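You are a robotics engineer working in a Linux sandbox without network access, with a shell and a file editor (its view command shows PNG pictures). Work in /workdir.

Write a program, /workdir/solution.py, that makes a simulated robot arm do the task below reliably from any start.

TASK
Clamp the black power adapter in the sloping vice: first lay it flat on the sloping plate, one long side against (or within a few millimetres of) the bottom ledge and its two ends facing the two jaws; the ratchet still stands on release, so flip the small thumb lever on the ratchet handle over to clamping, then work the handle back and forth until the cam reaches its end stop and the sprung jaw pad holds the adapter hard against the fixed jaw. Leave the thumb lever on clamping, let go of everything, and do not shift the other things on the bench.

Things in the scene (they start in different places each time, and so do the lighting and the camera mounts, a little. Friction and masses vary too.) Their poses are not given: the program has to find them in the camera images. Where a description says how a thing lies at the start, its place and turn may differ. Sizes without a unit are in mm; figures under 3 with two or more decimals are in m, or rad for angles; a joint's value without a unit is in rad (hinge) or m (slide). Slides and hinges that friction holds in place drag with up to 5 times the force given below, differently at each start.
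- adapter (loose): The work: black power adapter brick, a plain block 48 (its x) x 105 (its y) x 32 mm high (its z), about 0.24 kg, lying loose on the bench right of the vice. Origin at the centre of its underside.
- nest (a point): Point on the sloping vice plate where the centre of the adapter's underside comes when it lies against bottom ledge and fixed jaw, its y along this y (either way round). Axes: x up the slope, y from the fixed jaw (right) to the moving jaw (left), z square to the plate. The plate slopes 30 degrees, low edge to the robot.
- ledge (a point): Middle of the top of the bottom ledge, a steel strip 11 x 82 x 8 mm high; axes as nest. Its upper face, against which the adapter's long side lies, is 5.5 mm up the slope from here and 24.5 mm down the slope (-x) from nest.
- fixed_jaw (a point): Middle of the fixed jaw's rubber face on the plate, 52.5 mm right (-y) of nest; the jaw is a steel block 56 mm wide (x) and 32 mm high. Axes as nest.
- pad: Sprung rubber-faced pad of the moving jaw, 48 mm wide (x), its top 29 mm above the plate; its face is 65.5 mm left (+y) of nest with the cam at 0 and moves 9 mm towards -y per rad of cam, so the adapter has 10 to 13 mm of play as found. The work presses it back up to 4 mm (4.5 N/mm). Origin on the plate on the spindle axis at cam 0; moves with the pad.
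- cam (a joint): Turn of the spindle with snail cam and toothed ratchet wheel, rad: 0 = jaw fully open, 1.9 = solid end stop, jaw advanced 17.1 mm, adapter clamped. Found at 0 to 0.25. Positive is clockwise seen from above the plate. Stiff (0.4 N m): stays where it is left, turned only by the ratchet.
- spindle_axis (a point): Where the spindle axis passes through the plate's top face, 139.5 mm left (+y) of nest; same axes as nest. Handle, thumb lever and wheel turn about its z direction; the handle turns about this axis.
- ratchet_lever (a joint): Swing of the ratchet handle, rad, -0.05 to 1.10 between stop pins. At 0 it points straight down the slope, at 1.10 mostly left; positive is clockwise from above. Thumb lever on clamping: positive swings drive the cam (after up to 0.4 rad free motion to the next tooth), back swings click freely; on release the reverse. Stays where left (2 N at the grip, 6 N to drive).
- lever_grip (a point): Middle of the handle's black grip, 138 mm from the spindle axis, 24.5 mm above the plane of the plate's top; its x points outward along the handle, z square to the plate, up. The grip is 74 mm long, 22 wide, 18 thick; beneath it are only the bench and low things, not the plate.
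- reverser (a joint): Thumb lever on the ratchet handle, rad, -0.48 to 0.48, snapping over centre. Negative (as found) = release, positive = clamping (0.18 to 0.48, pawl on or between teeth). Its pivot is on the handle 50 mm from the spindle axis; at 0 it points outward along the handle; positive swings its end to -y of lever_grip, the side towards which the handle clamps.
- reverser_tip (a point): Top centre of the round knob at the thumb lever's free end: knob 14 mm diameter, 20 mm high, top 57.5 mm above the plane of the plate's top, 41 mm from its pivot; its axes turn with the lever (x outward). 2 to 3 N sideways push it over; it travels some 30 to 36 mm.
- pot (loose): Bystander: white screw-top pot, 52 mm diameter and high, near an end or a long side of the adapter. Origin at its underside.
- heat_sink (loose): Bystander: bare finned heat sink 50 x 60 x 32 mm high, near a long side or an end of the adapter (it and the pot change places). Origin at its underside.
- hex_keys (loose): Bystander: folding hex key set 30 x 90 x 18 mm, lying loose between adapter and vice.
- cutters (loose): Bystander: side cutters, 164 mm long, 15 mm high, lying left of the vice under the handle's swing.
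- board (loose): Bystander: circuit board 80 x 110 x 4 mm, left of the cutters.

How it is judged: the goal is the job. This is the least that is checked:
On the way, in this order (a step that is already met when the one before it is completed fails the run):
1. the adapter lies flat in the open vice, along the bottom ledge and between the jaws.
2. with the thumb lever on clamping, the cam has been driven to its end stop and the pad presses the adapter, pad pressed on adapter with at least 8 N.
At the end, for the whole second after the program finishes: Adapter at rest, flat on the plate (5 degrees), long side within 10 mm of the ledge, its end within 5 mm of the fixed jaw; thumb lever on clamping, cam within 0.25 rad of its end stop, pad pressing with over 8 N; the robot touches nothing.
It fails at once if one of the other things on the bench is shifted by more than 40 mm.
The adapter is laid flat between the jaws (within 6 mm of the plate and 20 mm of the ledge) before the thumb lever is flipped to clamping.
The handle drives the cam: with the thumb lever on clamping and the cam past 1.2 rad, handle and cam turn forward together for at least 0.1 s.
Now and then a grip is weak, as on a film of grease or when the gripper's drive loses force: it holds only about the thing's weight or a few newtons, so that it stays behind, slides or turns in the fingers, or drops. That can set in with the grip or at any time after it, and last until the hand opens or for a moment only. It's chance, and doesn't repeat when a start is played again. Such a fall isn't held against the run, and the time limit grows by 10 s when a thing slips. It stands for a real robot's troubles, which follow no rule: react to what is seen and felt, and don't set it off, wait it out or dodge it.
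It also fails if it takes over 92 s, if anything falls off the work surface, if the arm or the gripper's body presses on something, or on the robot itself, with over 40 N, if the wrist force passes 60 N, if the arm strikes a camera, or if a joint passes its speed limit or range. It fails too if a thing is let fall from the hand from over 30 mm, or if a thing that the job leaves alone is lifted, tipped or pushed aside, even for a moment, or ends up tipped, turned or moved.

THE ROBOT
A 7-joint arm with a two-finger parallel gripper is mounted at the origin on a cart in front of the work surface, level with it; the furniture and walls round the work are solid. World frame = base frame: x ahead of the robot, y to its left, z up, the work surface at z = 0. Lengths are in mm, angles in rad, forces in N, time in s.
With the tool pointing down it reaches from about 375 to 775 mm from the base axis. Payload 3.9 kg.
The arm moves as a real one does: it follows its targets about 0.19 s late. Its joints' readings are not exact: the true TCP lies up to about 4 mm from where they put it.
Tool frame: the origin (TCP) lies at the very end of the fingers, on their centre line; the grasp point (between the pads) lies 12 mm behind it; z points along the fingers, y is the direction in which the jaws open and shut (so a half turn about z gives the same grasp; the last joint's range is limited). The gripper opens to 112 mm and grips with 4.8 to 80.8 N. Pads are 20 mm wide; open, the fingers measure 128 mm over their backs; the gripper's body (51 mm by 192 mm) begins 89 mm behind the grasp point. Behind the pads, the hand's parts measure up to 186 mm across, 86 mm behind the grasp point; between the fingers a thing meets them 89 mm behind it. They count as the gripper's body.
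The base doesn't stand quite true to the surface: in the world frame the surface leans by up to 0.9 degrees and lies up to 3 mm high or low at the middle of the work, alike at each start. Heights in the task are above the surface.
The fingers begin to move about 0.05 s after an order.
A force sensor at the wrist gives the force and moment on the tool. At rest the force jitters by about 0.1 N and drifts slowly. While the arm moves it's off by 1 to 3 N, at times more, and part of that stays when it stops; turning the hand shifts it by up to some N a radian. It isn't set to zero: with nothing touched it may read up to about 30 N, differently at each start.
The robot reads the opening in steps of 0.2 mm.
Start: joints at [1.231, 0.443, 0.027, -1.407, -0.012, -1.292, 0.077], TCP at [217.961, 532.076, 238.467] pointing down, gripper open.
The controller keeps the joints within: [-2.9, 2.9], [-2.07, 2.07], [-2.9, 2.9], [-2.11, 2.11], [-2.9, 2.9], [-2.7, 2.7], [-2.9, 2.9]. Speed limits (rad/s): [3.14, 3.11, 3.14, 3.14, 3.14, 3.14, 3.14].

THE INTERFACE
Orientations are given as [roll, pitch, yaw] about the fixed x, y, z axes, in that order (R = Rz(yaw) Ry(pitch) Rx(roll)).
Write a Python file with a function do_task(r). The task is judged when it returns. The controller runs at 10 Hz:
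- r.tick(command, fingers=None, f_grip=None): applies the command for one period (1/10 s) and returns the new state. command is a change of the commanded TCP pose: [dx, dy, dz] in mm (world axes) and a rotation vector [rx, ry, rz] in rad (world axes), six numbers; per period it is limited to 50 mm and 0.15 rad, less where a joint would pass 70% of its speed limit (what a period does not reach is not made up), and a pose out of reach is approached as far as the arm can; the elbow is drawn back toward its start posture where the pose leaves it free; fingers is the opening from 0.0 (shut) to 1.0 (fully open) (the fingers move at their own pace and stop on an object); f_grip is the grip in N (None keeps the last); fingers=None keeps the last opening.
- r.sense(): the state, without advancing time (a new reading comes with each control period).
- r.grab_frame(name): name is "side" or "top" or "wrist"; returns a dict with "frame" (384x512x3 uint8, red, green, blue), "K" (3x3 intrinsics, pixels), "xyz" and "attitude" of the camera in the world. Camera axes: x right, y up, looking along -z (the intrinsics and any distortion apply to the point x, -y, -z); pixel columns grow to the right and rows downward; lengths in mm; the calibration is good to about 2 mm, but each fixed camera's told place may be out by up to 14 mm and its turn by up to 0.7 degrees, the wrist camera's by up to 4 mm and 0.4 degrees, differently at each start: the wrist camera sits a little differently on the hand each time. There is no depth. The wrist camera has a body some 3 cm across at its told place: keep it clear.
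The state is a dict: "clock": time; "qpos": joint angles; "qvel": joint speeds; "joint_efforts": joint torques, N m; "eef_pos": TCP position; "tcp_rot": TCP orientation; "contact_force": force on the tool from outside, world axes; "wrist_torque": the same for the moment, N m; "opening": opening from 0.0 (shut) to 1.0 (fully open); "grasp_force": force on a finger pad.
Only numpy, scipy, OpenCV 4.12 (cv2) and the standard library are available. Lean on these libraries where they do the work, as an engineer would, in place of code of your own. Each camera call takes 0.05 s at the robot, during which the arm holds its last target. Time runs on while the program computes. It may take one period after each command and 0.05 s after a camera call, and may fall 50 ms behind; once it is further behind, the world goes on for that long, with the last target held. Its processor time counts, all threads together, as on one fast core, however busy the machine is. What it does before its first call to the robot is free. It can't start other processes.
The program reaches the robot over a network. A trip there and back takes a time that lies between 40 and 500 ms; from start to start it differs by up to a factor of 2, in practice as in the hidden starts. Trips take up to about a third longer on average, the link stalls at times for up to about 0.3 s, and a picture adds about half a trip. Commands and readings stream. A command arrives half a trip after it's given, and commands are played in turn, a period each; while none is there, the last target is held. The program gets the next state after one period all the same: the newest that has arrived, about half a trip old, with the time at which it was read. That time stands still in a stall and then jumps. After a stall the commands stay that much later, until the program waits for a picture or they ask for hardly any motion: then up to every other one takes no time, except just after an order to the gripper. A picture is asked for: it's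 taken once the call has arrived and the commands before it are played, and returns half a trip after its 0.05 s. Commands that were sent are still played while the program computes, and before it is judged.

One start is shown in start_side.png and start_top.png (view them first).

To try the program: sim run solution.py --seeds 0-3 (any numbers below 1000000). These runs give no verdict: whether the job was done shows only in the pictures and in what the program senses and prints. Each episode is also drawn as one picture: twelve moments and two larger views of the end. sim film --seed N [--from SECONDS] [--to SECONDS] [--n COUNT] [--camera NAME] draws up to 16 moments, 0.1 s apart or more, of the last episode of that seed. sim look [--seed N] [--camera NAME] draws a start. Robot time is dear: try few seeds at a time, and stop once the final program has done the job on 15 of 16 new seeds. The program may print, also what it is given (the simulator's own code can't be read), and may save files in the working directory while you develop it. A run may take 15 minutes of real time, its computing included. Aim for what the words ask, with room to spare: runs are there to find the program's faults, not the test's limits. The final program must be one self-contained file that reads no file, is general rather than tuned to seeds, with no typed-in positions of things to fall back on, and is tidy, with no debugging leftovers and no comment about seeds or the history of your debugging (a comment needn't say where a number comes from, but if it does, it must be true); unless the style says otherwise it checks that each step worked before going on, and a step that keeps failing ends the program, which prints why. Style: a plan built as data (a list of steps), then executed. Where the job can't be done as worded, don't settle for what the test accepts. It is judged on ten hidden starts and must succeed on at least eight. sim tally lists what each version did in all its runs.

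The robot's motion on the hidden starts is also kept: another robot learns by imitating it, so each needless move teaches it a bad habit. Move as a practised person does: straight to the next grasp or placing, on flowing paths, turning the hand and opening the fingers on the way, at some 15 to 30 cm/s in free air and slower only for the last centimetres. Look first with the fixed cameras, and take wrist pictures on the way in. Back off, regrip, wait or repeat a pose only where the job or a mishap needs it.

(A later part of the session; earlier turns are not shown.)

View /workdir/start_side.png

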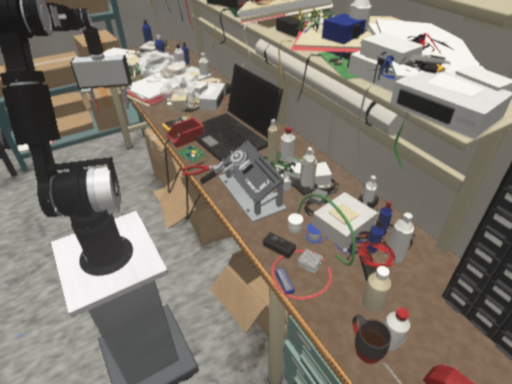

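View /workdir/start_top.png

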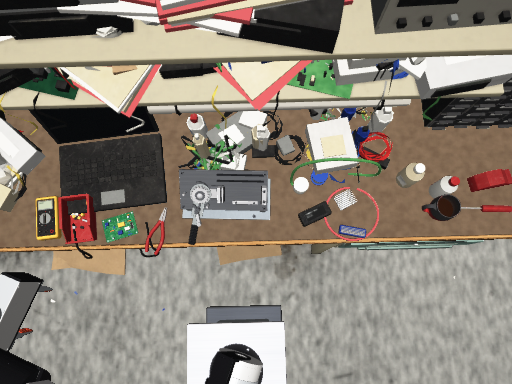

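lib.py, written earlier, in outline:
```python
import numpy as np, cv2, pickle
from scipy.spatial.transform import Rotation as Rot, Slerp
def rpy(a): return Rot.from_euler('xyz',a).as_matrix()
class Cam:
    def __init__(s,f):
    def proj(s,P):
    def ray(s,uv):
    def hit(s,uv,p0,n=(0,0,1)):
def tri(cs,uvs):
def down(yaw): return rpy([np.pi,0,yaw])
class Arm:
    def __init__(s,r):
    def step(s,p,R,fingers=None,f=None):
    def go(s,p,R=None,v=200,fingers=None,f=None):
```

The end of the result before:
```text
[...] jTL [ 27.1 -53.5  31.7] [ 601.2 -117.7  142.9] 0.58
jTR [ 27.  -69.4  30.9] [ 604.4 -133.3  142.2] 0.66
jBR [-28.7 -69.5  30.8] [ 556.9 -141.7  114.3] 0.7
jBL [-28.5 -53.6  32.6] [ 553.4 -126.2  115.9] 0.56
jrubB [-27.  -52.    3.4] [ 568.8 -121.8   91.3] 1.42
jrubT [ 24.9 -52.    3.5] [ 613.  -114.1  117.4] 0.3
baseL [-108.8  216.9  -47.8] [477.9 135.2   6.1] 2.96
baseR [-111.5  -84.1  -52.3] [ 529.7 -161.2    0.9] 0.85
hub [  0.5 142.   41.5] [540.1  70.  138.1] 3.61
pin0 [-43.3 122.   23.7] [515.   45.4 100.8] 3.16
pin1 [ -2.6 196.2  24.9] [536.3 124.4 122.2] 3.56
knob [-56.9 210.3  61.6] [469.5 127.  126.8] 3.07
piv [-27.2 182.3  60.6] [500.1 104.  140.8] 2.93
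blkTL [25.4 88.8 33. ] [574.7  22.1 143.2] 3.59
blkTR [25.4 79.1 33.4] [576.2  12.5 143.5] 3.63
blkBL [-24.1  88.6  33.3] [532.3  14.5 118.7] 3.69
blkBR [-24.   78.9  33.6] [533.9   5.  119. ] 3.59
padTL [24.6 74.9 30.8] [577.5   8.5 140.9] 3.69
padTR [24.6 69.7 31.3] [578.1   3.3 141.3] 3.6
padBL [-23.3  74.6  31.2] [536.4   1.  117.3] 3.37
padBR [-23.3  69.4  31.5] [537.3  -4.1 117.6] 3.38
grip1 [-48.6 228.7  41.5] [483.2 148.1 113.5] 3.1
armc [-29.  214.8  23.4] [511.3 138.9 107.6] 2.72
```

```bash
cd /workdir; cat > ba.py <<'E'
from lib import *
from scipy.optimize import least_squares
from scipy.ndimage import map_coordinates
np.set_printoptions(precision=2,suppress=True,linewidth=200)
out,log=pickle.load(open('d/p1.pkl','rb'))
cams=[Cam(out[i][0]) for i in range(8)]
P0=dict(sx0=37.2,sx1=42.8,sx2=57.4,sx3=63,sy0=-60,sy1=90,px0=-61,px1=75,py0=-73,py1=208,jy0=-69.5,jy1=-54,jx=28,bx=-110,bz=-50,by0=-83,by1=215,hr=14,hz=39,dr=33,dz=20,ky0=77,ky1=87,kx=25,kz=30,qy0=67.5,qy1=72.5,qx=24,bias=0)
names=list(P0)
def model(p):
    S=[]
    def seg(a,b,dark,n=8):
        a,b=np.array(a,float),np.array(b,float)
        for t in np.linspace(.12,.88,n): S.append(np.r_[a+(b-a)*t,(b-a)/np.linalg.norm(b-a),dark])
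    def rect(x0,x1,y0,y1,z,s,n=(10,2),sides='abcd'):
        if 'a' in sides: seg((x0,y0,z),(x0,y1,z),(-s,0,0),n[0])
        if 'b' in sides: seg((x1,y0,z),(x1,y1,z),(s,0,0),n[0])
        if 'c' in sides: seg((x0,y0,z),(x1,y0,z),(0,-s,0),n[1])
        if 'd' in sides: seg((x0,y1,z),(x1,y1,z),(0,s,0),n[1])
    def circ(r,z,s,a0=0,a1=6.28):
        for a in np.linspace(a0,a1,20): c,n=np.cos(a),np.sin(a); S.append(np.r_[r*c,139.5+r*n,z,-n,c,0,s*c,s*n,0])
    rect(p['sx0'],p['sx1'],p['sy0'],p['sy1'],0,-1);rect(p['sx2'],p['sx3'],p['sy0'],p['sy1'],0,-1)
    rect(-35.5,-24.5,-41,41,8,1,(10,4)); rect(-p['jx'],p['jx'],p['jy0'],p['jy1'],32,1,(4,8))
    seg((p['px0'],-40,0),(p['px0'],130,0),(1,0,0),12)
    seg((p['bx'],p['by0'],p['bz']),(p['bx'],p['by1'],p['bz']),(-1,0,0),16)
    d=np.array([.866,0,-.5])*25
    for y,s in((p['by0'],-1),(p['by1'],1)): a=np.array([p['bx'],y,p['bz']]); seg(a,a+d,(0,s,0),4)
    circ(p['hr'],p['hz'],-1); circ(p['dr'],p['dz'],1,-1.1,1.0)
    rect(-p['kx'],p['kx'],p['ky0'],p['ky1'],p['kz'],1,(3,6),'abc'); rect(-p['qx'],p['qx'],p['qy0'],p['qy1'],29,1,(2,6))
    return np.array(S)
R0=rpy([0,0,.173])@rpy([0,-np.pi/6,0]);t0=np.array([584.6,-66.3,101.9])
def W(S,x): R=R0@Rot.from_rotvec(x[3:]*.01).as_matrix(); return S[:,:3]@R.T+t0+x[:3],S[:,3:6]@R.T,S[:,6:]@R.T
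def meas(c,S,x,rg):
    P,T,D=W(S,x); u=c.proj(P); t=c.proj(P+T)-u; n=np.c_[t[:,1],-t[:,0]]; n/=np.linalg.norm(n,axis=1)[:,None]; n*=np.sign(((c.proj(P+D)-u)*n).sum(1))[:,None]
    g=cv2.cvtColor(c.img,cv2.COLOR_RGB2GRAY).astype(float); s=np.arange(-rg-.5,rg+.51,.25)
    q=u[:,None]+s[None,:,None]*n[:,None]; pr=map_coordinates(g,[q[...,1],q[...,0]],order=3,mode='nearest'); G=pr[:,:-4]-pr[:,4:]; s=s[2:-2]
    k=G.argmax(1); ok=(G.max(1)>9)&(k>0)&(k<len(s)-1)&(u[:,0]>3)&(u[:,0]<508)&(u[:,1]>3)&(u[:,1]<218)
    k=k.clip(1,len(s)-2);i=np.arange(len(k));a,b,cc=G[i,k-1],G[i,k],G[i,k+1]
    return u+n*(s[k]+.125*(a-cc)/(a-2*b+cc-1e-9))[:,None],n,ok
X=np.zeros((8,6));p=dict(P0)
for it,rg in enumerate([9,6,4,3,3,2,2]):
    S=model(p);M=[meas(c,S,x,rg) for c,x in zip(cams,X)]
    def res(v):
        pp=dict(zip(names,v[48:])) if it>2 else p; S=model(pp) if it>2 else S0
        r=[(((c.proj(W(S,x)[0])-m[0])*m[1]).sum(1)+pp['bias'])[m[2]] for c,x,m in zip(cams,v[:48].reshape(8,6),M)]
        return np.r_[np.concatenate(r),v[:48]*.02,(v[48:]-list(P0.values()))*.02]
    S0=S
    r=least_squares(res,np.r_[X.ravel(),list(p.values())],loss='cauchy',f_scale=1 if it<3 else .3,max_nfev=15);X=r.x[:48].reshape(8,6)
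    if it>2:p=dict(zip(names,r.x[48:]))
    print(np.median(abs(r.fun)))
print({k:round(float(v),2) for k,v in p.items()});print(X)
ims=[]
for c,x in zip(cams,X):
    im=cv2.resize(c.img[:240,:,::-1],None,fx=2,fy=2,interpolation=cv2.INTER_CUBIC)
    for u in c.proj(W(model(p),x)[0]): cv2.circle(im,tuple(np.round((u*2+.5)*16).astype(int)),16,(0,0,255),-1,cv2.LINE_AA,4)
    ims.append(im)
cv2.imwrite('pics/a.png',np.vstack([np.hstack(ims[i:i+2]) for i in range(0,8,2)]))
pickle.dump((X,p,R0,t0),open('d/ba.pkl','wb'))
E
python3 ba.py; python3 - <<'E'
from lib import *
ims=[]
for i in range(12):
    d=pickle.load(open(f'd/s{i}.pkl','rb')); f=d['wrist']['frame'][:,:,::-1]
    ims.append(cv2.resize(np.hstack([f[210:300,105:170],f[210:300,300:350]]),None,fx=4,fy=4,interpolation=cv2.INTER_CUBIC))
cv2.imwrite('pics/b.png',np.vstack([np.hstack(ims[i:i+4]) for i in range(0,12,4)]))
E
```

View /workdir/pics/a.png

View /workdir/pics/b.png

```text
0.3483927830338659
0.35128129238323075
0.3280258715948817
0.11069540878941583
0.10980904777493347
0.1093939047811387
0.10954261637924029
{'sx0': 36.1, 'sx1': 41.89, 'sx2': 55.89, 'sx3': 61.78, 'sy0': -58.98, 'sy1': 89.9, 'px0': -60.17, 'px1': 75.0, 'py0': -73.0, 'py1': 208.0, 'jy0': -67.88, 'jy1': -52.15, 'jx': 27.4, 'bx': -110.84, 'bz': -49.8, 'by0': -82.96, 'by1': 215.36, 'hr': 15.58, 'hz': 34.91, 'dr': 33.37, 'dz': 19.25, 'ky0': 77.41, 'ky1': 87.0, 'kx': 24.53, 'kz': 30.99, 'qy0': 68.02, 'qy1': 73.13, 'qx': 23.6, 'bias': 0.15}
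[[-2.09  1.97  6.87  0.17 -2.09 -0.29]
 [-3.34  0.36  5.61  0.02 -2.37  0.33]
 [-3.3  -0.47  5.29  0.52 -2.83  0.34]
 [-2.17  2.6   4.   -0.16 -2.5   0.43]
 [ 0.9   1.85  7.97 -1.08 -2.26  0.44]
 [ 0.79  0.65  7.86 -1.09 -2.15  0.48]
 [-4.05  4.72  5.49  0.84 -3.52  0.44]
 [-3.42  0.39  7.    0.56 -1.83 -0.47]]
```

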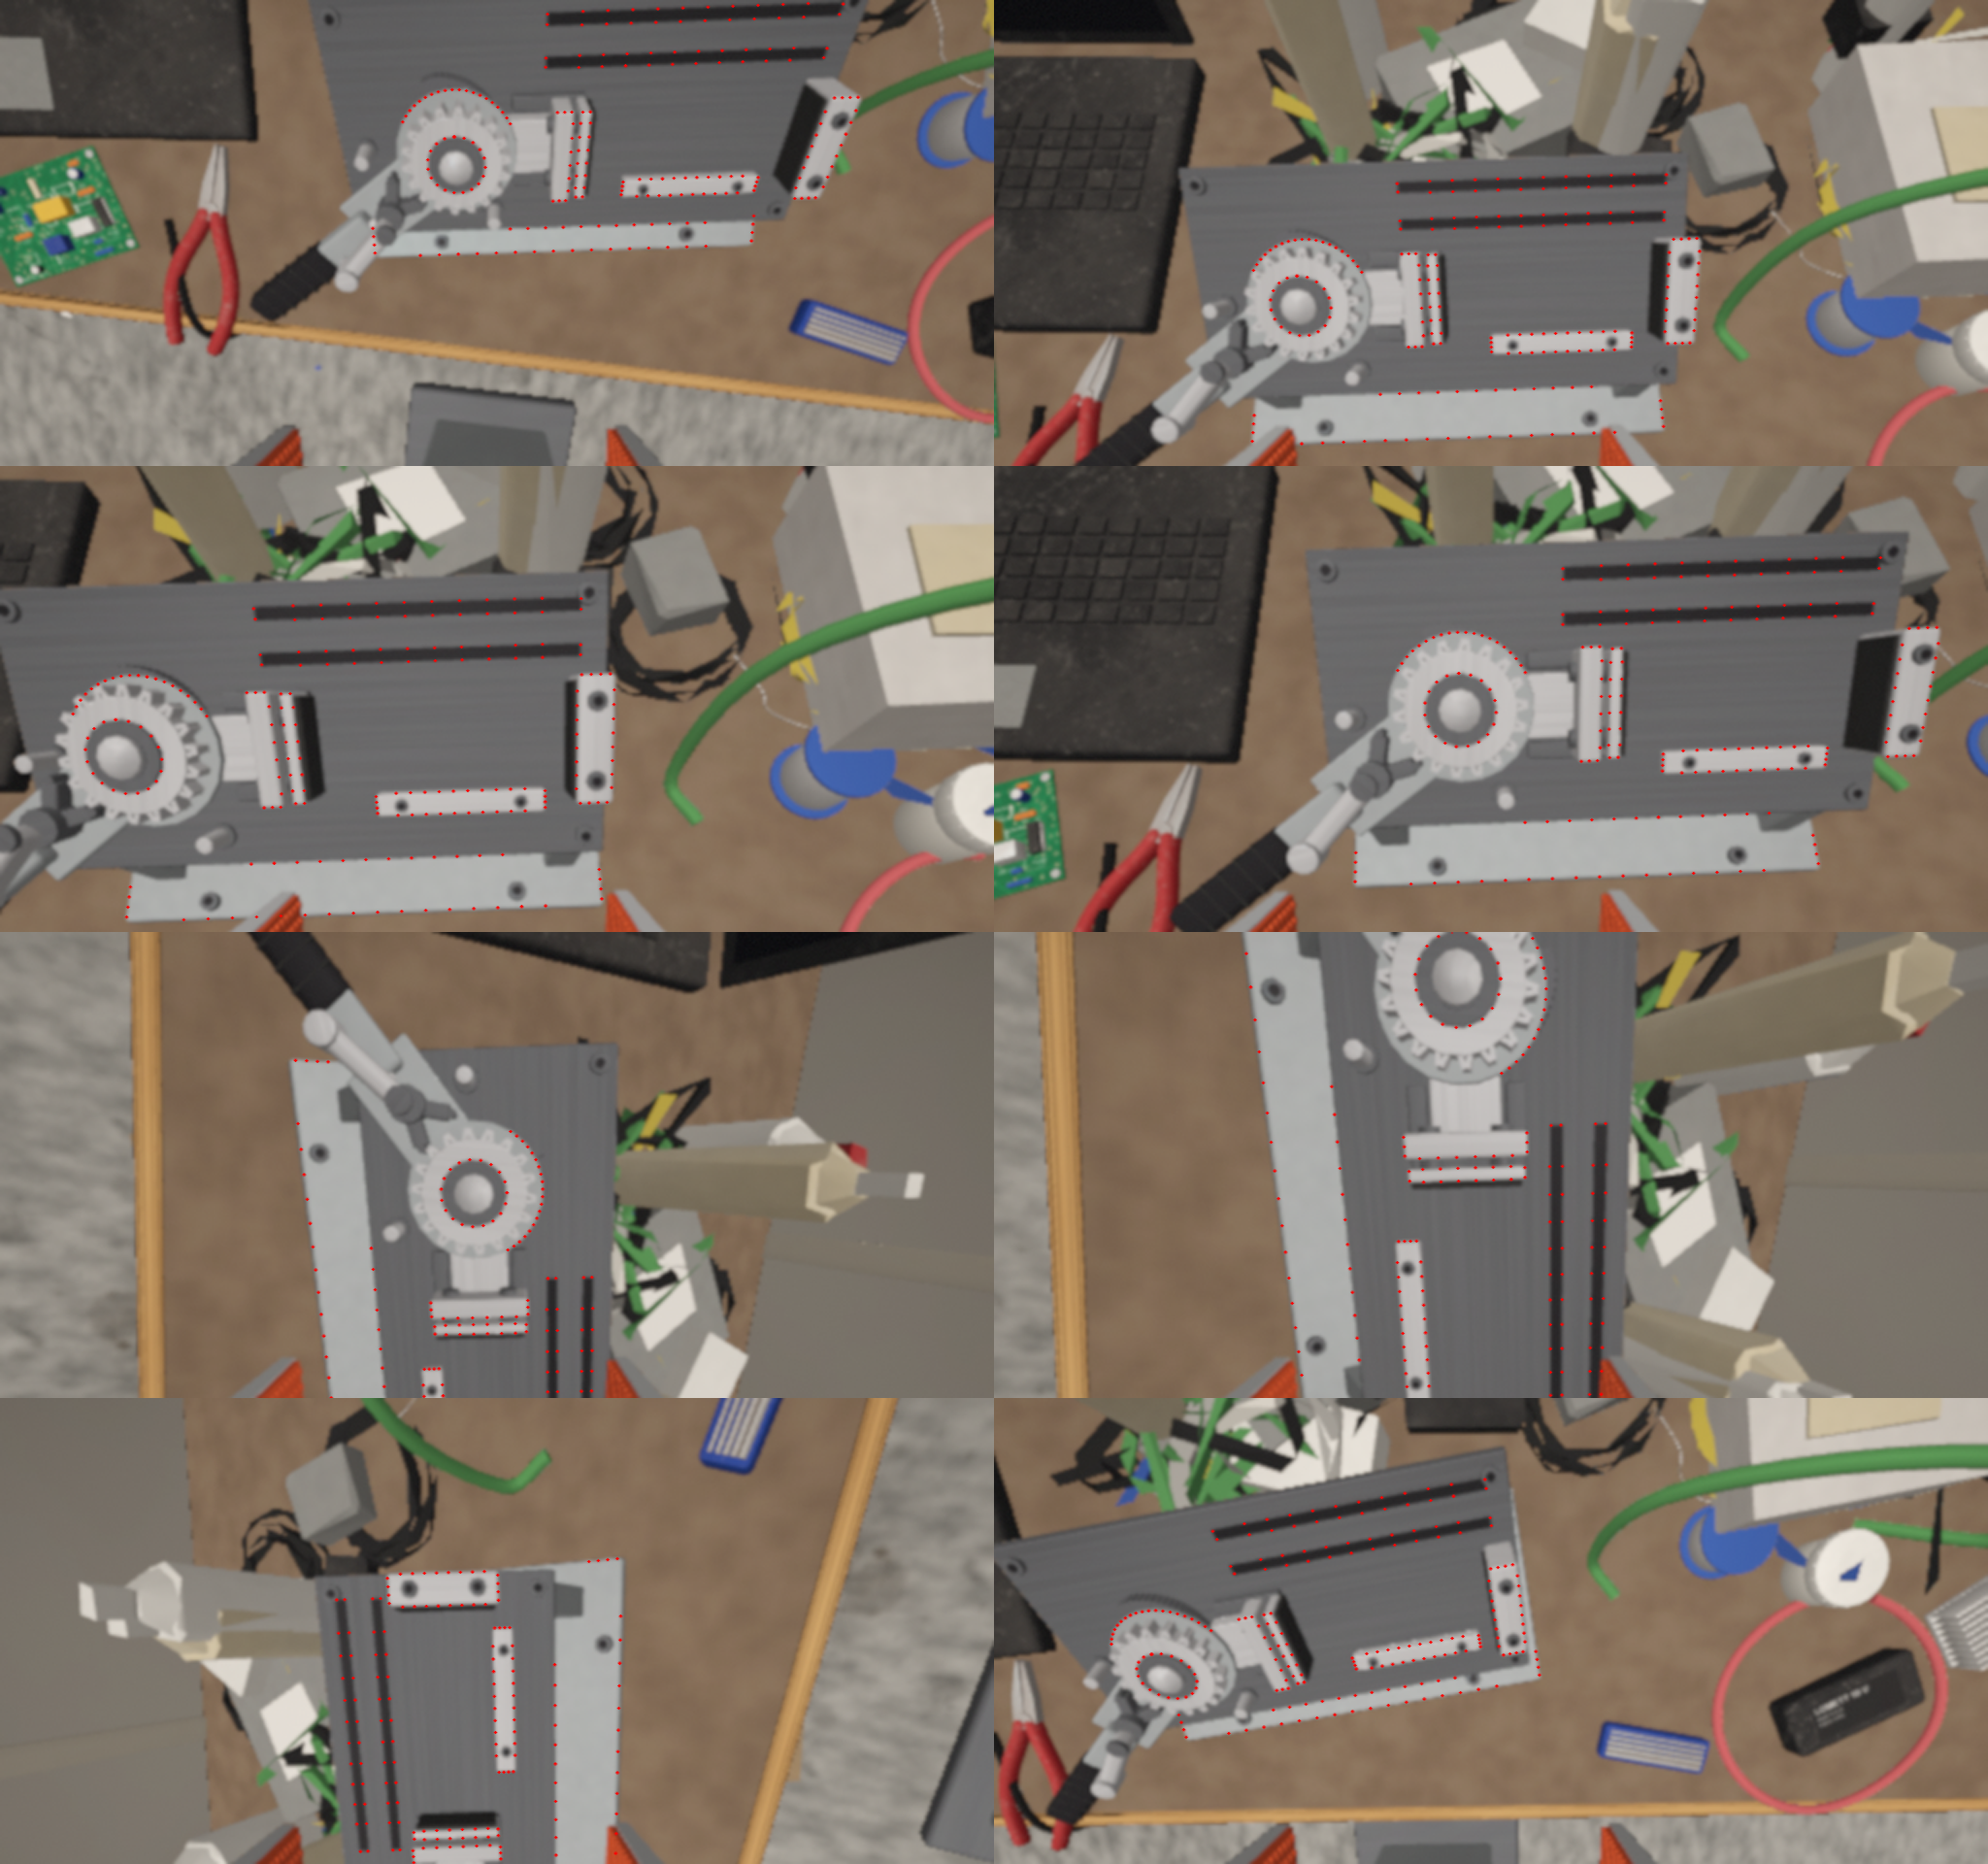

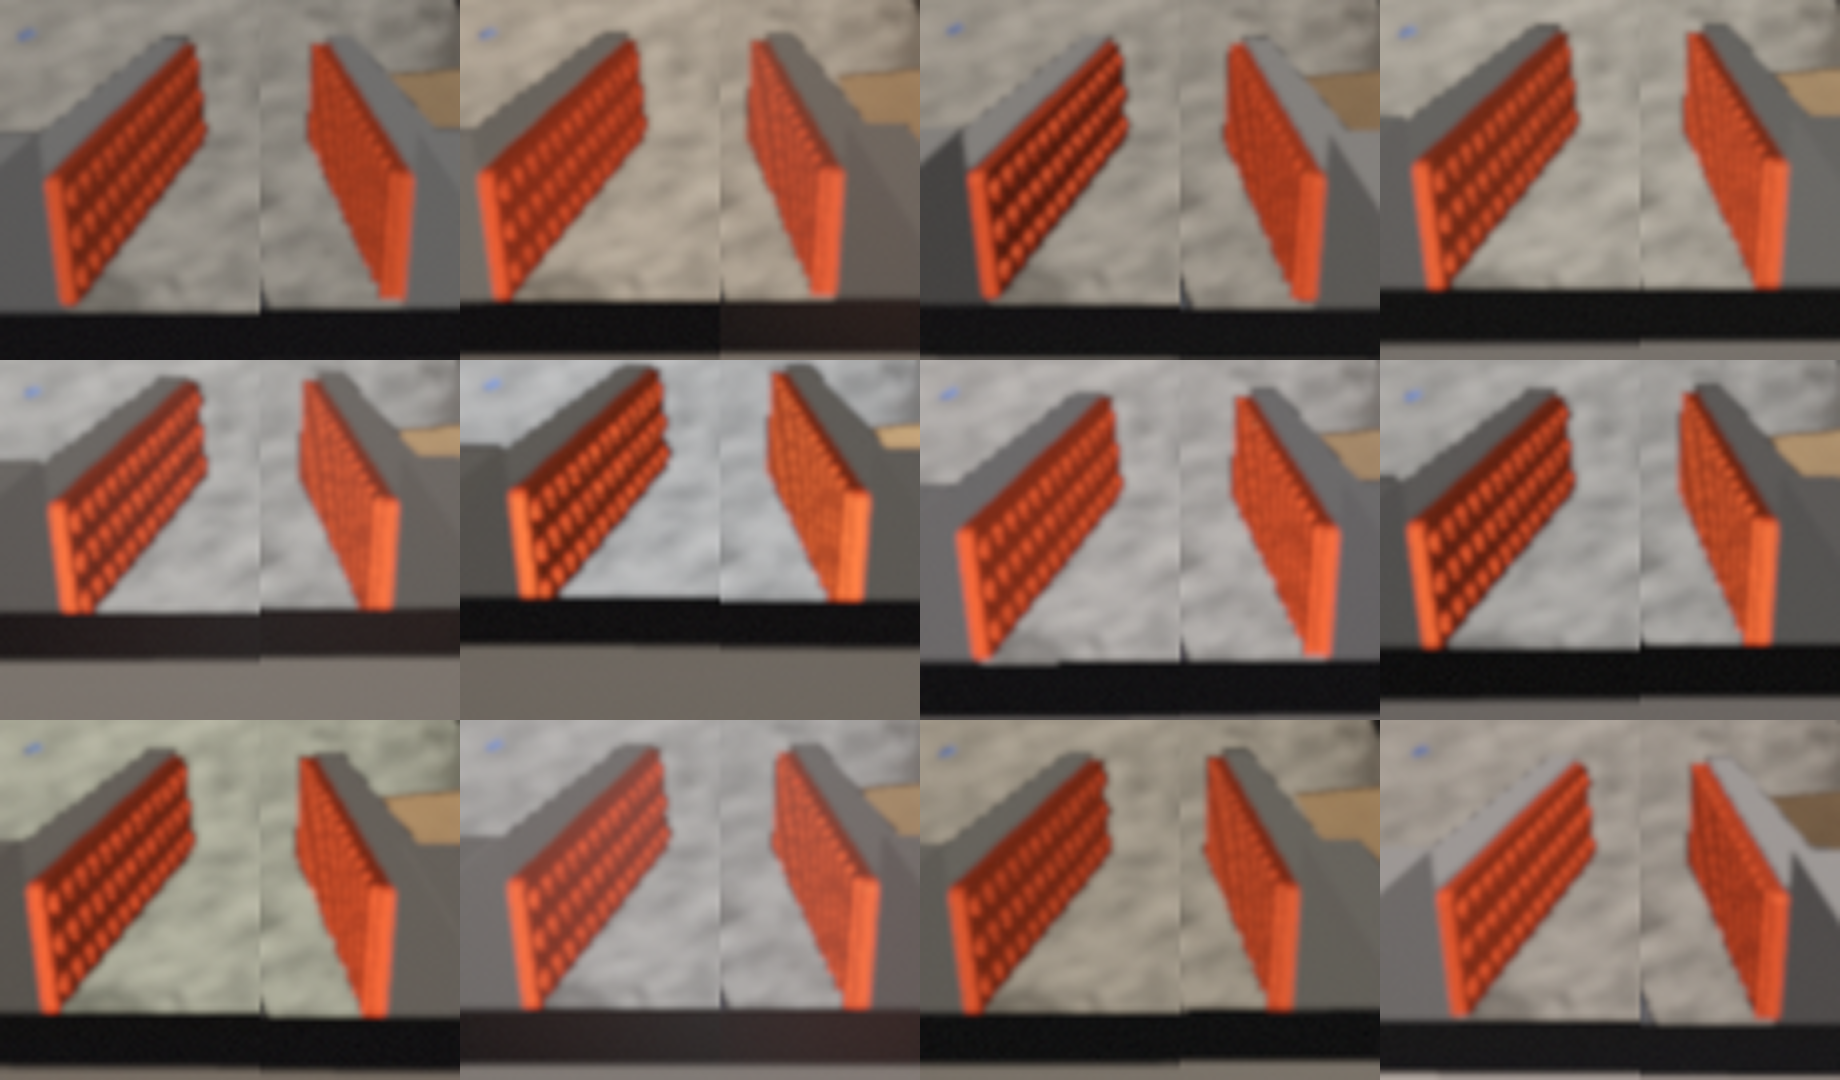

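```bash
cd /workdir; python3 - <<'E'
s=open('ba.py').read()
s=s.replace("bias=0)","bias=0,k1=0,ly0=-41,ly1=41,lz=8)").replace("rect(-35.5,-24.5,-41,41,8,","rect(-35.5,-24.5,-41,41,8,")
s=s.replace("rect(-p['jx'],p['jx'],","rect(-28,28,").replace("rect(-p['qx'],p['qx'],","rect(-24,24,")
s=s.replace("r=[(((c.proj(W(S,x)[0])-m[0])","r=[(((dist(c,c.proj(W(S,x)[0]),pp['k1'])-m[0])").replace("X=np.zeros((8,6))","def dist(c,u,k):\n    q=(u-c.K[:2,2])/c.K[0,0]; return c.K[:2,2]+c.K[0,0]*q*(1+k*.01*(q*q).sum(1))[:,None]\nX=np.zeros((8,6))")
s=s.replace("[9,6,4,3,3,2,2]","[9,6,4,3,3,2,2,2,2]").replace("max_nfev=15","max_nfev=40")
open('ba.py','w').write(s)
E
python3 ba.py
cat > pads.py <<'E'
from lib import *
from scipy.optimize import least_squares
np.set_printoptions(precision=2,suppress=True,linewidth=200)
for i in range(12):
    d=pickle.load(open(f'd/s{i}.pkl','rb'));c=Cam(d['wrist']);s=d['s'];R=rpy(s['tcp_rot'])
    c.p=R.T@(c.p-s['eef_pos']);c.R=R.T@c.R
    f=c.img.astype(float); o=(f[...,0]-f[...,1])/(f[...,0]+f[...,1]+1)
    o=cv2.resize(o,None,fx=4,fy=4,interpolation=cv2.INTER_LINEAR); o[:840]=0;o[:,1450:]=0
    m=(o>.22).astype(np.uint8); cs=sorted(cv2.findContours(m,0,1)[0],key=cv2.contourArea)[-2:]; cs.sort(key=lambda k:k[:,0,0].mean())
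    o=[]
    for k,sg in zip(cs,(-1,1)):
        k=(k[:,0]+.5)/4-.5
        o.append(k.mean(0))
        if i==0:
            for dd in [(-sg*.3,-1),(-sg,.3),(sg,-.4),(sg*.3,1)]:
                u=k[(k@dd).argmax()]; print(dd,u,c.hit(u,(0,sg*56,0),(0,1,0)))
    print(i,np.concatenate(o),c.p,Rot.from_matrix(c.R).as_euler('xyz')*57.3)
print(c.proj([(10,56,0),(-10,56,0),(10,-56,0),(-10,-56,0)]))
E
python3 pads.py
```

```text
0.3431924192791145
0.3510818267277851
0.32636183006937386
0.11903648366447164
0.12053771099263305
0.11895847644821492
0.11996944772918666
0.1201136153557386
0.12002257068589872
{'sx0': 36.26, 'sx1': 41.84, 'sx2': 56.05, 'sx3': 61.75, 'sy0': -58.84, 'sy1': 89.82, 'px0': -60.09, 'px1': 75.0, 'py0': -73.0, 'py1': 208.0, 'jy0': -68.02, 'jy1': -52.11, 'jx': 28.0, 'bx': -111.12, 'bz': -49.59, 'by0': -83.21, 'by1': 215.49, 'hr': 15.49, 'hz': 34.95, 'dr': 33.47, 'dz': 19.26, 'ky0': 77.33, 'ky1': 86.9, 'kx': 24.65, 'kz': 30.95, 'qy0': 67.92, 'qy1': 73.24, 'qx': 24.0, 'bias': 0.04, 'k1': -0.08, 'ly0': -41.0, 'ly1': 41.0, 'lz': 8.0}
[[-2.14  1.96  7.03  0.16 -2.31 -0.36]
 [-3.32  0.36  5.49  0.05 -2.48  0.28]
 [-3.29 -0.43  5.19  0.58 -2.84  0.29]
 [-2.21  2.57  3.98 -0.22 -2.71  0.37]
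 [ 0.93  1.82  7.79 -1.06 -2.39  0.37]
 [ 0.85  0.72  7.64 -0.95 -2.31  0.42]
 [-3.99  4.74  5.29  0.81 -3.82  0.33]
 [-3.44  0.32  7.11  0.63 -2.05 -0.56]]
(0.3, -1) [152.12 220.88] [  5.6  -56.    -1.48]
(1, 0.3) [155.38 244.62] [-13.79 -56.     0.35]
(-1, -0.4) [115.62 254.88] [  6.55 -56.   -55.83]
(-0.3, 1) [121.12 286.12] [-13.03 -56.   -54.52]
(-0.3, -1) [312.88 220.88] [ 11.73  56.   -18.33]
(-1, 0.3) [311.62 244.62] [ -5.15  56.   -18.37]
(1, -0.4) [338.12 253.88] [ 16.54  56.   -74.63]
(0.3, 1) [335.12 284.38] [  0.28  56.   -73.77]
0 [135.09 253.46 324.87 252.79] [  75.89   17.96 -191.79] [-14.25   0.02  90.05]
1 [128.94 252.74 318.68 252.22] [  75.89   17.96 -191.8 ] [-14.25   0.02  90.05]
2 [135.46 252.5  323.47 253.16] [  75.89   17.99 -191.78] [-14.26   0.02  90.05]
3 [132.1  250.85 323.85 250.84] [  75.89   17.97 -191.8 ] [-14.25   0.02  90.05]
4 [135.71 245.47 321.87 245.04] [  75.88   17.97 -191.79] [-14.26   0.02  90.05]
5 [136.   242.12 324.14 243.04] [  75.91   17.98 -191.8 ] [-14.25   0.02  90.06]
6 [133.42 252.15 326.17 251.77] [  75.89   17.94 -191.78] [-14.26   0.02  90.05]
7 [130.94 250.89 321.88 250.71] [  75.9    17.95 -191.81] [-14.25   0.02  90.05]
8 [130.69 251.38 321.28 252.48] [  75.89   17.95 -191.77] [-14.26   0.02  90.05]
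9 [135.36 250.5  326.48 251.08] [  75.88   18.   -191.75] [-14.26   0.02  90.06]
10 [130.85 251.82 317.9  251.83] [  75.88   17.97 -191.81] [-14.25   0.02  90.05]
11 [137.6  252.29 324.33 252.97] [  75.91   17.97 -191.8 ] [-14.25   0.02  90.05]
[[307.63 214.28]
 [306.4  239.97]
 [152.29 214.41]
 [154.75 240.1 ]]
```

```bash
cd /workdir; cat > vis.py <<'E'
import cv2
import numpy as np
from scipy.ndimage import map_coordinates, uniform_filter1d
from scipy.optimize import least_squares
from scipy.spatial.transform import Rotation

cv2.setNumThreads(1)

# ------------------------------------------------------------------ geometry
# Lengths in mm, angles in rad, poses as 4x4 matrices.

ADAPTER = np.array([105.0, 48.0, 32.0])     # length, width, height
SLOPE = np.radians(30)
NEST_HEIGHT = 104.0                         # of the nest above the bench
SPINDLE_Y = 139.5
PAD_OPEN_Y, PAD_PER_RAD, CAM_STOP = 65.5, 9.0, 1.9
FIXED_JAW_Y, LEDGE_X = -52.5, -24.5
LEVER_PIVOT, LEVER_LENGTH, KNOB_TOP = 50.0, 41.0, 57.5
FULL_OPENING = 112.0


def pose(xyz=(0, 0, 0), rotvec=(0, 0, 0)):
    T = np.eye(4)
    T[:3, :3] = cv2.Rodrigues(np.array(rotvec, float))[0]
    T[:3, 3] = xyz
    return T


def pose_from_rpy(xyz, rpy):
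    return pose(xyz, Rotation.from_euler("xyz", rpy).as_rotvec())


def rotvec_of(T):
    return Rotation.from_matrix(T[:3, :3]).as_rotvec()


def apply(T, points):
    return np.asarray(points, float) @ T[:3, :3].T + T[:3, 3]


def unit(v):
    return v / np.linalg.norm(v, axis=-1, keepdims=True)


inv = np.linalg.inv
FLIP = pose(rotvec=(np.pi, 0, 0))           # turns a z-up frame into a tool pointing down


def handle_frame(nest, swing):
    """On the spindle axis in the plate's plane, x outward along the handle."""
    return nest @ pose((0, SPINDLE_Y, 0), (0, 0, np.pi - swing))


def lever_frame(handle, angle):
    """On the thumb lever's pivot, x outward along the lever."""
    return handle @ pose((LEVER_PIVOT, 0, 0), (0, 0, -angle))


def jaw_frame(nest, cam):
    return nest @ pose((0, -PAD_PER_RAD * cam, 0))


# -------------------------------------------------------------------- shapes

class Marks:
    """Edges on a part: rows of point, tangent and direction to the darker side."""

    def __init__(self, *rows):
        self.rows = np.vstack(rows)

    def edges(self, view, T):
        point, tangent, darker = np.hsplit(self.rows, 3)
        uv = view.project(apply(T, point))
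        normal = unit(view.project(apply(T, point + tangent)) - uv)[:, ::-1] * (1, -1)
        side = np.sum((view.project(apply(T, point + darker)) - uv) * normal, axis=1)
        return point, normal * np.sign(side)[:, None]


class Solid:
    """A box with rounded edges, seen as an outline darker than its background."""

    def __init__(self, centre, size, radius):
        signs = np.array(np.meshgrid(*[(-1, 1)] * 3)).reshape(3, -1).T
        ball = unit(np.array(np.meshgrid(*[(0.001, 0.5, 1)] * 3)).reshape(3, -1).T)
        corner = np.array(size) / 2 - radius + radius * ball
        self.points = np.unique((signs[:, None] * corner).reshape(-1, 3).round(2), axis=0) + centre

    def edges(self, view, T):
        uv = view.project(apply(T, self.points))
        hull = cv2.convexHull(uv.astype(np.float32), returnPoints=False)[:, 0]
        hull = np.append(hull, hull[0])
        sides = np.diff(uv[hull], axis=0)
        arc = np.r_[0, np.cumsum(np.linalg.norm(sides, axis=1))]
        at = np.linspace(0, arc[-1], 100, endpoint=False)
        point = np.column_stack([np.interp(at, arc, c) for c in self.points[hull].T])
        return point, unit(sides[np.searchsorted(arc, at, "right") - 1])[:, ::-1] * (-1, 1)


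def line(a, b, darker, count):
    a, b = np.array(a, float), np.array(b, float)
    return [np.r_[a + (b - a) * t, unit(b - a), darker] for t in np.linspace(0.12, 0.88, count)]


def rectangle(x0, x1, y0, y1, z, bright, along_x, along_y):
    s = 1 if bright else -1
    return (line((x0, y0, z), (x0, y1, z), (-s, 0, 0), along_y)
            + line((x1, y0, z), (x1, y1, z), (s, 0, 0), along_y)
            + line((x0, y0, z), (x1, y0, z), (0, -s, 0), along_x)
            + line((x0, y1, z), (x1, y1, z), (0, s, 0), along_x))


def circle(centre, radius, bright, span=np.pi):
    a = np.linspace(-span, span, 20, endpoint=False)
    out = np.column_stack([np.cos(a), np.sin(a), 0 * a])
    return np.hstack([centre + radius * out, np.cross((0, 0, 1), out), out if bright else -out])


VICE_MARKS = Marks(
    rectangle(36, 42, -59, 90, 0, False, 2, 14),                    # slots in the plate
    rectangle(56, 62, -59, 90, 0, False, 2, 14),
    rectangle(-35.5, LEDGE_X, -41, 41, 8, True, 4, 10),             # ledge
    rectangle(-27.7, 27.7, -68, -52.3, 32, True, 10, 4),            # fixed jaw
    line((-60, -40, 0), (-60, 110, 0), (1, 0, 0), 12),              # plate's low edge
    line((-111, -83, -49.6), (-111, 215.5, -49.6), (-1, 0, 0), 16),  # base's front edge
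    line((-111, -83, -49.6), (-89, -83, -62.3), (0, -1, 0), 4),     # base's right edge
    circle((0, SPINDLE_Y, 35), 15.5, False),                        # hub of the wheel
    circle((0, SPINDLE_Y, 19.3), 33.5, True, 1.0))                  # rim of the handle's head
JAW_MARKS = Marks(rectangle(-24.6, 24.6, 77.4, 87, 31, True, 12, 2))
LEVER_MARKS = Marks(circle((LEVER_LENGTH, 0, KNOB_TOP), 7, True))
GRIP_SOLID = Solid((138, 0, 24.5), (74, 22, 18), 3)
ADAPTER_SOLID = Solid((0, 0, ADAPTER[2] / 2), ADAPTER, 4)


# -------------------------------------------------------------------- vision

class View:
    """A picture with its camera pose (x right, y down, z ahead) and a mask of usable pixels."""

    def __init__(self, shot):
        self.rgb = shot["frame"].astype(np.float32)
        self.grey = cv2.cvtColor(self.rgb, cv2.COLOR_RGB2GRAY)
        self.K = shot["K"]
        self.camera = pose_from_rpy(shot["xyz"], shot["attitude"]) @ FLIP
        self.clear = np.ones(self.grey.shape, np.uint8)

    def project(self, points):
        q = (points - self.camera[:3, 3]) @ self.camera[:3, :3] @ self.K.T
        return q[..., :2] / q[..., 2:]

    def on_plane(self, uv, plane):
        """Where the ray through a pixel meets the xy plane of a pose."""
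        ray = self.camera[:3, :3] @ inv(self.K) @ np.r_[uv, 1]
        eye, normal = self.camera[:3, 3], plane[:3, 2]
        return eye + ray * ((plane[:3, 3] - eye) @ normal) / (ray @ normal)

    def hide(self, points):
        hull = cv2.convexHull(np.round(self.project(points)).astype(np.int32))
        cv2.fillConvexPoly(self.clear, hull, 0)

    def sees(self, uv):
        return sample(self.clear, uv, order=0) > 0


def sample(image, uv, order=1):
    return map_coordinates(image, [uv[..., 1], uv[..., 0]], order=order, mode="constant")


def edge_steps(view, uv, normal, offsets):
    """Relative fall in brightness across each edge point, at offsets along its normal."""
    at = uv[:, None] + offsets[:, None] * normal[:, None]
    bright = sample(view.grey, at - 0.8 * normal[:, None])
    dark = sample(view.grey, at + 0.8 * normal[:, None])
    return bright - dark


def fit(view, parts, spread, reaches=(5, 3, 2)):
    """Pull model edges onto the picture's edges.

    parts(x) lists (shape, pose) for the parameters x, which start at zero and are expected to
    stay within about `spread`. Returns x and, per part, the share of visible edge that matches.
    """
    spread = np.array(spread, float)
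    x = np.zeros(len(spread))
    for reach in reaches:
        offsets = np.arange(-reach, reach + 0.1, 0.25)
        found = []
        for shape, T in parts(x):
            point, normal = shape.edges(view, T)
            uv = view.project(apply(T, point))
            seen = view.sees(uv - 2 * normal) & view.sees(uv + 2 * normal)
            steps = edge_steps(view, uv, normal, offsets)
            peak = steps.argmax(axis=1)
            good = seen & (steps.max(axis=1) > 6) & (peak > 0) & (peak < len(offsets) - 1)
            weight = np.maximum(steps - 0.7 * steps.max(axis=1, keepdims=True), 0)[good]
            weight *= np.abs(offsets - offsets[peak[good], None]) < 1.3
            shift = weight @ offsets / weight.sum(axis=1)
            found.append((point[good], normal[good], uv[good] + shift[:, None] * normal[good],
                          max(seen.sum(), 10)))

        def errors(x):
            return [np.sum((view.project(apply(T, point)) - target) * normal, axis=1)
                    for (_, T), (point, normal, target, _) in zip(parts(x), found)]

        def residuals(x):
            e = np.concatenate(errors(x))
            return np.r_[e / np.sqrt(0.25 + (1.5 * e / reach) ** 2 * 0.5 + 0 * e) , x / spread]

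        x = least_squares(residuals, x, x_scale=spread, max_nfev=8).x
    return x, [np.sum(np.abs(e) < 0.8) / f[3] for e, f in zip(errors(x), found)]


def search(view, shape, poses, radius):
    """Best match of a shape over candidate poses, each slid up to `radius` pixels."""
    smooth = cv2.GaussianBlur(view.grey, (0, 0), 0.8)
    gradient = np.dstack([cv2.Sobel(smooth, -1, 1, 0), cv2.Sobel(smooth, -1, 0, 1)]) / 8
    gradient *= (view.clear / np.hypot(np.linalg.norm(gradient, axis=2), 5))[..., None]
    best = (-np.inf, None)
    for T in poses:
        point, normal = shape.edges(view, T)
        uv = np.round(view.project(apply(T, point))).astype(int)
        inside = ((uv >= 0) & (uv < view.grey.shape[::-1])).all(axis=1)
        uv, normal = uv[inside], normal[inside]
        low, high = uv.min(axis=0), uv.max(axis=0) + 1
        kernel = np.zeros((*(high - low)[::-1], 2), np.float32)
        kernel[uv[:, 1] - low[1], uv[:, 0] - low[0]] = -normal / len(uv)
        window = np.pad(gradient, ((radius, radius), (radius, radius), (0, 0)))[
            low[1]:high[1] + 2 * radius, low[0]:high[0] + 2 * radius]
        _, score, _, at = cv2.minMaxLoc(cv2.matchTemplate(window, kernel, cv2.TM_CCORR))
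        if score > best[0]:
            moved = T.copy()
            pixel = view.project(T[:3, 3]) + at - radius
            moved[:3, 3] = view.on_plane(pixel, pose(T[:3, 3]))
            best = (score, moved)
    return best


def find_vice(view):
    """Nest pose from the top camera."""
    middle = view.on_plane(view.K[:2, 2], pose((0, 0, NEST_HEIGHT)))
    tilt = pose(rotvec=(0, -SLOPE, 0))
    poses = [pose(middle, (0, 0, yaw)) @ tilt for yaw in np.arange(-0.4, 0.41, 0.04)]
    score, nest = search(view, VICE_MARKS, poses, 70)
    place = lambda x: pose(nest[:3, 3] + (x[0], x[1], 0), (0, 0, x[2])) @ pose(rotvec=rotvec_of(nest))
    x, (match,) = fit(view, lambda x: [(VICE_MARKS, place(x))], (10, 10, 0.05), (2, 1.5))
    return place(x), score, match


def find_swing(view, nest):
    """Handle angle at which its black grip darkens the picture most."""
    swings = np.arange(-0.1, 1.16, 0.01)
    grip = [(x, y, 30) for x in range(108, 170, 6) for y in (-9, -4, 0, 4, 9)]
    shade = [np.minimum(sample(view.grey, view.project(apply(handle_frame(nest, s), grip))), 110).mean() for s in swings]
    return swings[np.argmin(shade)]


def find_block(view, plane, half_span, size, pixel=3.0):
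    """Best dark rectangle in the xy plane of a pose, near its origin: (contrast, pose)."""
    count = (2 * np.array(half_span) / pixel).astype(int) + 1
    xy = (np.moveaxis(np.indices(count), 0, -1) - (count - 1) / 2) * pixel
    uv = view.project(apply(plane, np.dstack([xy, np.zeros(count)])))
    seen = view.sees(uv)
    value = sample(view.rgb.max(axis=2), uv)
    dark = np.clip(2.5 - 3.5 * value / np.median(value[seen]), 0, 1)
    dark = np.where(seen, dark, 0.5).astype(np.float32)
    reach = int(80 / pixel)
    grid = (np.moveaxis(np.indices((2 * reach + 1,) * 2), 0, -1) - reach) * pixel
    best = (-np.inf, None)
    for yaw in np.arange(0, np.pi, np.pi / 30):
        outside = (np.abs(grid @ pose(rotvec=(0, 0, yaw))[:2, :2]) - np.array(size) / 2).max(axis=2)
        core, rim = outside < -1, (outside > 4) & (outside < 14)
        score = cv2.filter2D(dark, -1, (core / core.sum() - rim / rim.sum()).astype(np.float32))
        at = np.unravel_index(score.argmax(), score.shape)
        if score[at] > best[0]:
            best = (score[at], plane @ pose((*xy[at], 0), (0, 0, yaw)))
    return best
E
cat > dv.py <<'E'
import cv2,numpy as np
def draw(view,parts,crop=None,k=2,S=None):
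    im=cv2.resize(view.rgb[:,:,::-1].astype(np.uint8),None,fx=k,fy=k,interpolation=cv2.INTER_CUBIC)
    for sh,T in parts:
        p,n=sh.edges(view,T); uv=view.project(p@T[:3,:3].T+T[:3,3]); seen=view.sees(uv)
        for u,m,s in zip(uv,n,seen):
            q=(u+.5)*k-.5
            cv2.circle(im,tuple(np.round(q*16).astype(int)),14,(0,0,255) if s else (255,128,0),-1,cv2.LINE_AA,4)
    if crop: im=im[int(crop[1]*k):int(crop[3]*k),int(crop[0]*k):int(crop[2]*k)]
    return im
def sheet(ims,n,fn):
    ims=list(ims)+[ims[0]*0]*(-len(ims)%n)
    cv2.imwrite(fn,np.vstack([np.hstack(ims[i:i+n]) for i in range(0,len(ims),n)]))
E
cat > t1.py <<'E'
from vis import *; from dv import *; import pickle,time
np.set_printoptions(precision=2,suppress=True,linewidth=200)
ims=[]
for i in range(12):
    d=pickle.load(open(f'd/s{i}.pkl','rb')); v=View(d['top']); t=time.process_time()
    nest,sc,m=find_vice(v); sw=find_swing(v,nest); t1=time.process_time()
    c,A=find_block(v,pose((nest[0,3]-30,nest[1,3]-370,32)),(200,300),ADAPTER[:2]); A=A@pose((0,0,-32))
    print(i,nest[:3,3],round(np.arctan2(-nest[0,1],nest[1,1]),3),round(sc,2),round(m,2),round(sw,2),'|',round(c,2),A[:3,3],rotvec_of(A)[2].round(2),round(t1-t,2),round(time.process_time()-t1,2))
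    ims.append(draw(v,[(VICE_MARKS,nest),(GRIP_SOLID,handle_frame(nest,sw)),(ADAPTER_SOLID,A)],(130,140,430,260),2))
sheet(ims,3,'pics/a.png')
E
python3 t1.py
```

View /workdir/pics/a.png

```text
0 [590.93 -67.87 104.  ] 0.149 0.91 0.95 0.97 | 0.93 [ 505.43 -401.87    0.  ] 1.99 0.13 0.06
1 [571.33  23.43 104.  ] 0.183 0.86 0.93 0.59 | 0.93 [ 455.83 -499.57    0.  ] 2.72 0.11 0.06
2 [517.19 -83.06 104.  ] -0.164 0.91 0.96 0.65 | 0.95 [ 497.69 -477.06    0.  ] 2.83 0.11 0.06
3 [555.62 -83.59 104.  ] 0.039 0.87 0.99 0.78 | 0.94 [ 503.12 -426.59    0.  ] 1.99 0.12 0.06
4 [559.54 -44.82 104.  ] -0.176 0.88 0.95 0.71 | 0.94 [ 489.04 -474.82    0.  ] 2.41 0.11 0.06
5 [498.2  -41.55 104.  ] -0.092 0.88 0.95 0.39 | 0.91 [ 550.7  -402.55    0.  ] 2.93 0.11 0.06
6 [562.3  -48.52 104.  ] 0.172 0.88 0.96 0.39 | 0.9 [ 500.8  -493.52    0.  ] 3.04 0.11 0.06
7 [554.91 -19.36 104.  ] 0.04 0.88 0.94 0.11 | 0.92 [ 511.41 -440.36    0.  ] 2.09 0.11 0.06
8 [ 544.95 -101.71  104.  ] 0.002 0.86 0.94 0.54 | 0.93 [ 474.45 -516.71    0.  ] 2.62 0.11 0.05
9 [598.99 -95.15 104.  ] 0.105 0.91 0.94 0.57 | 0.93 [ 504.49 -408.15    0.  ] 2.72 0.1 0.05
10 [571.37 -81.51 104.  ] -0.143 0.9 0.94 0.33 | 0.92 [ 464.87 -445.51    0.  ] 2.3 0.1 0.06
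11 [516.87 -69.02 104.  ] -0.183 0.85 0.94 0.28 | 0.94 [ 461.37 -358.02    0.  ] 1.57 0.1 0.06
```

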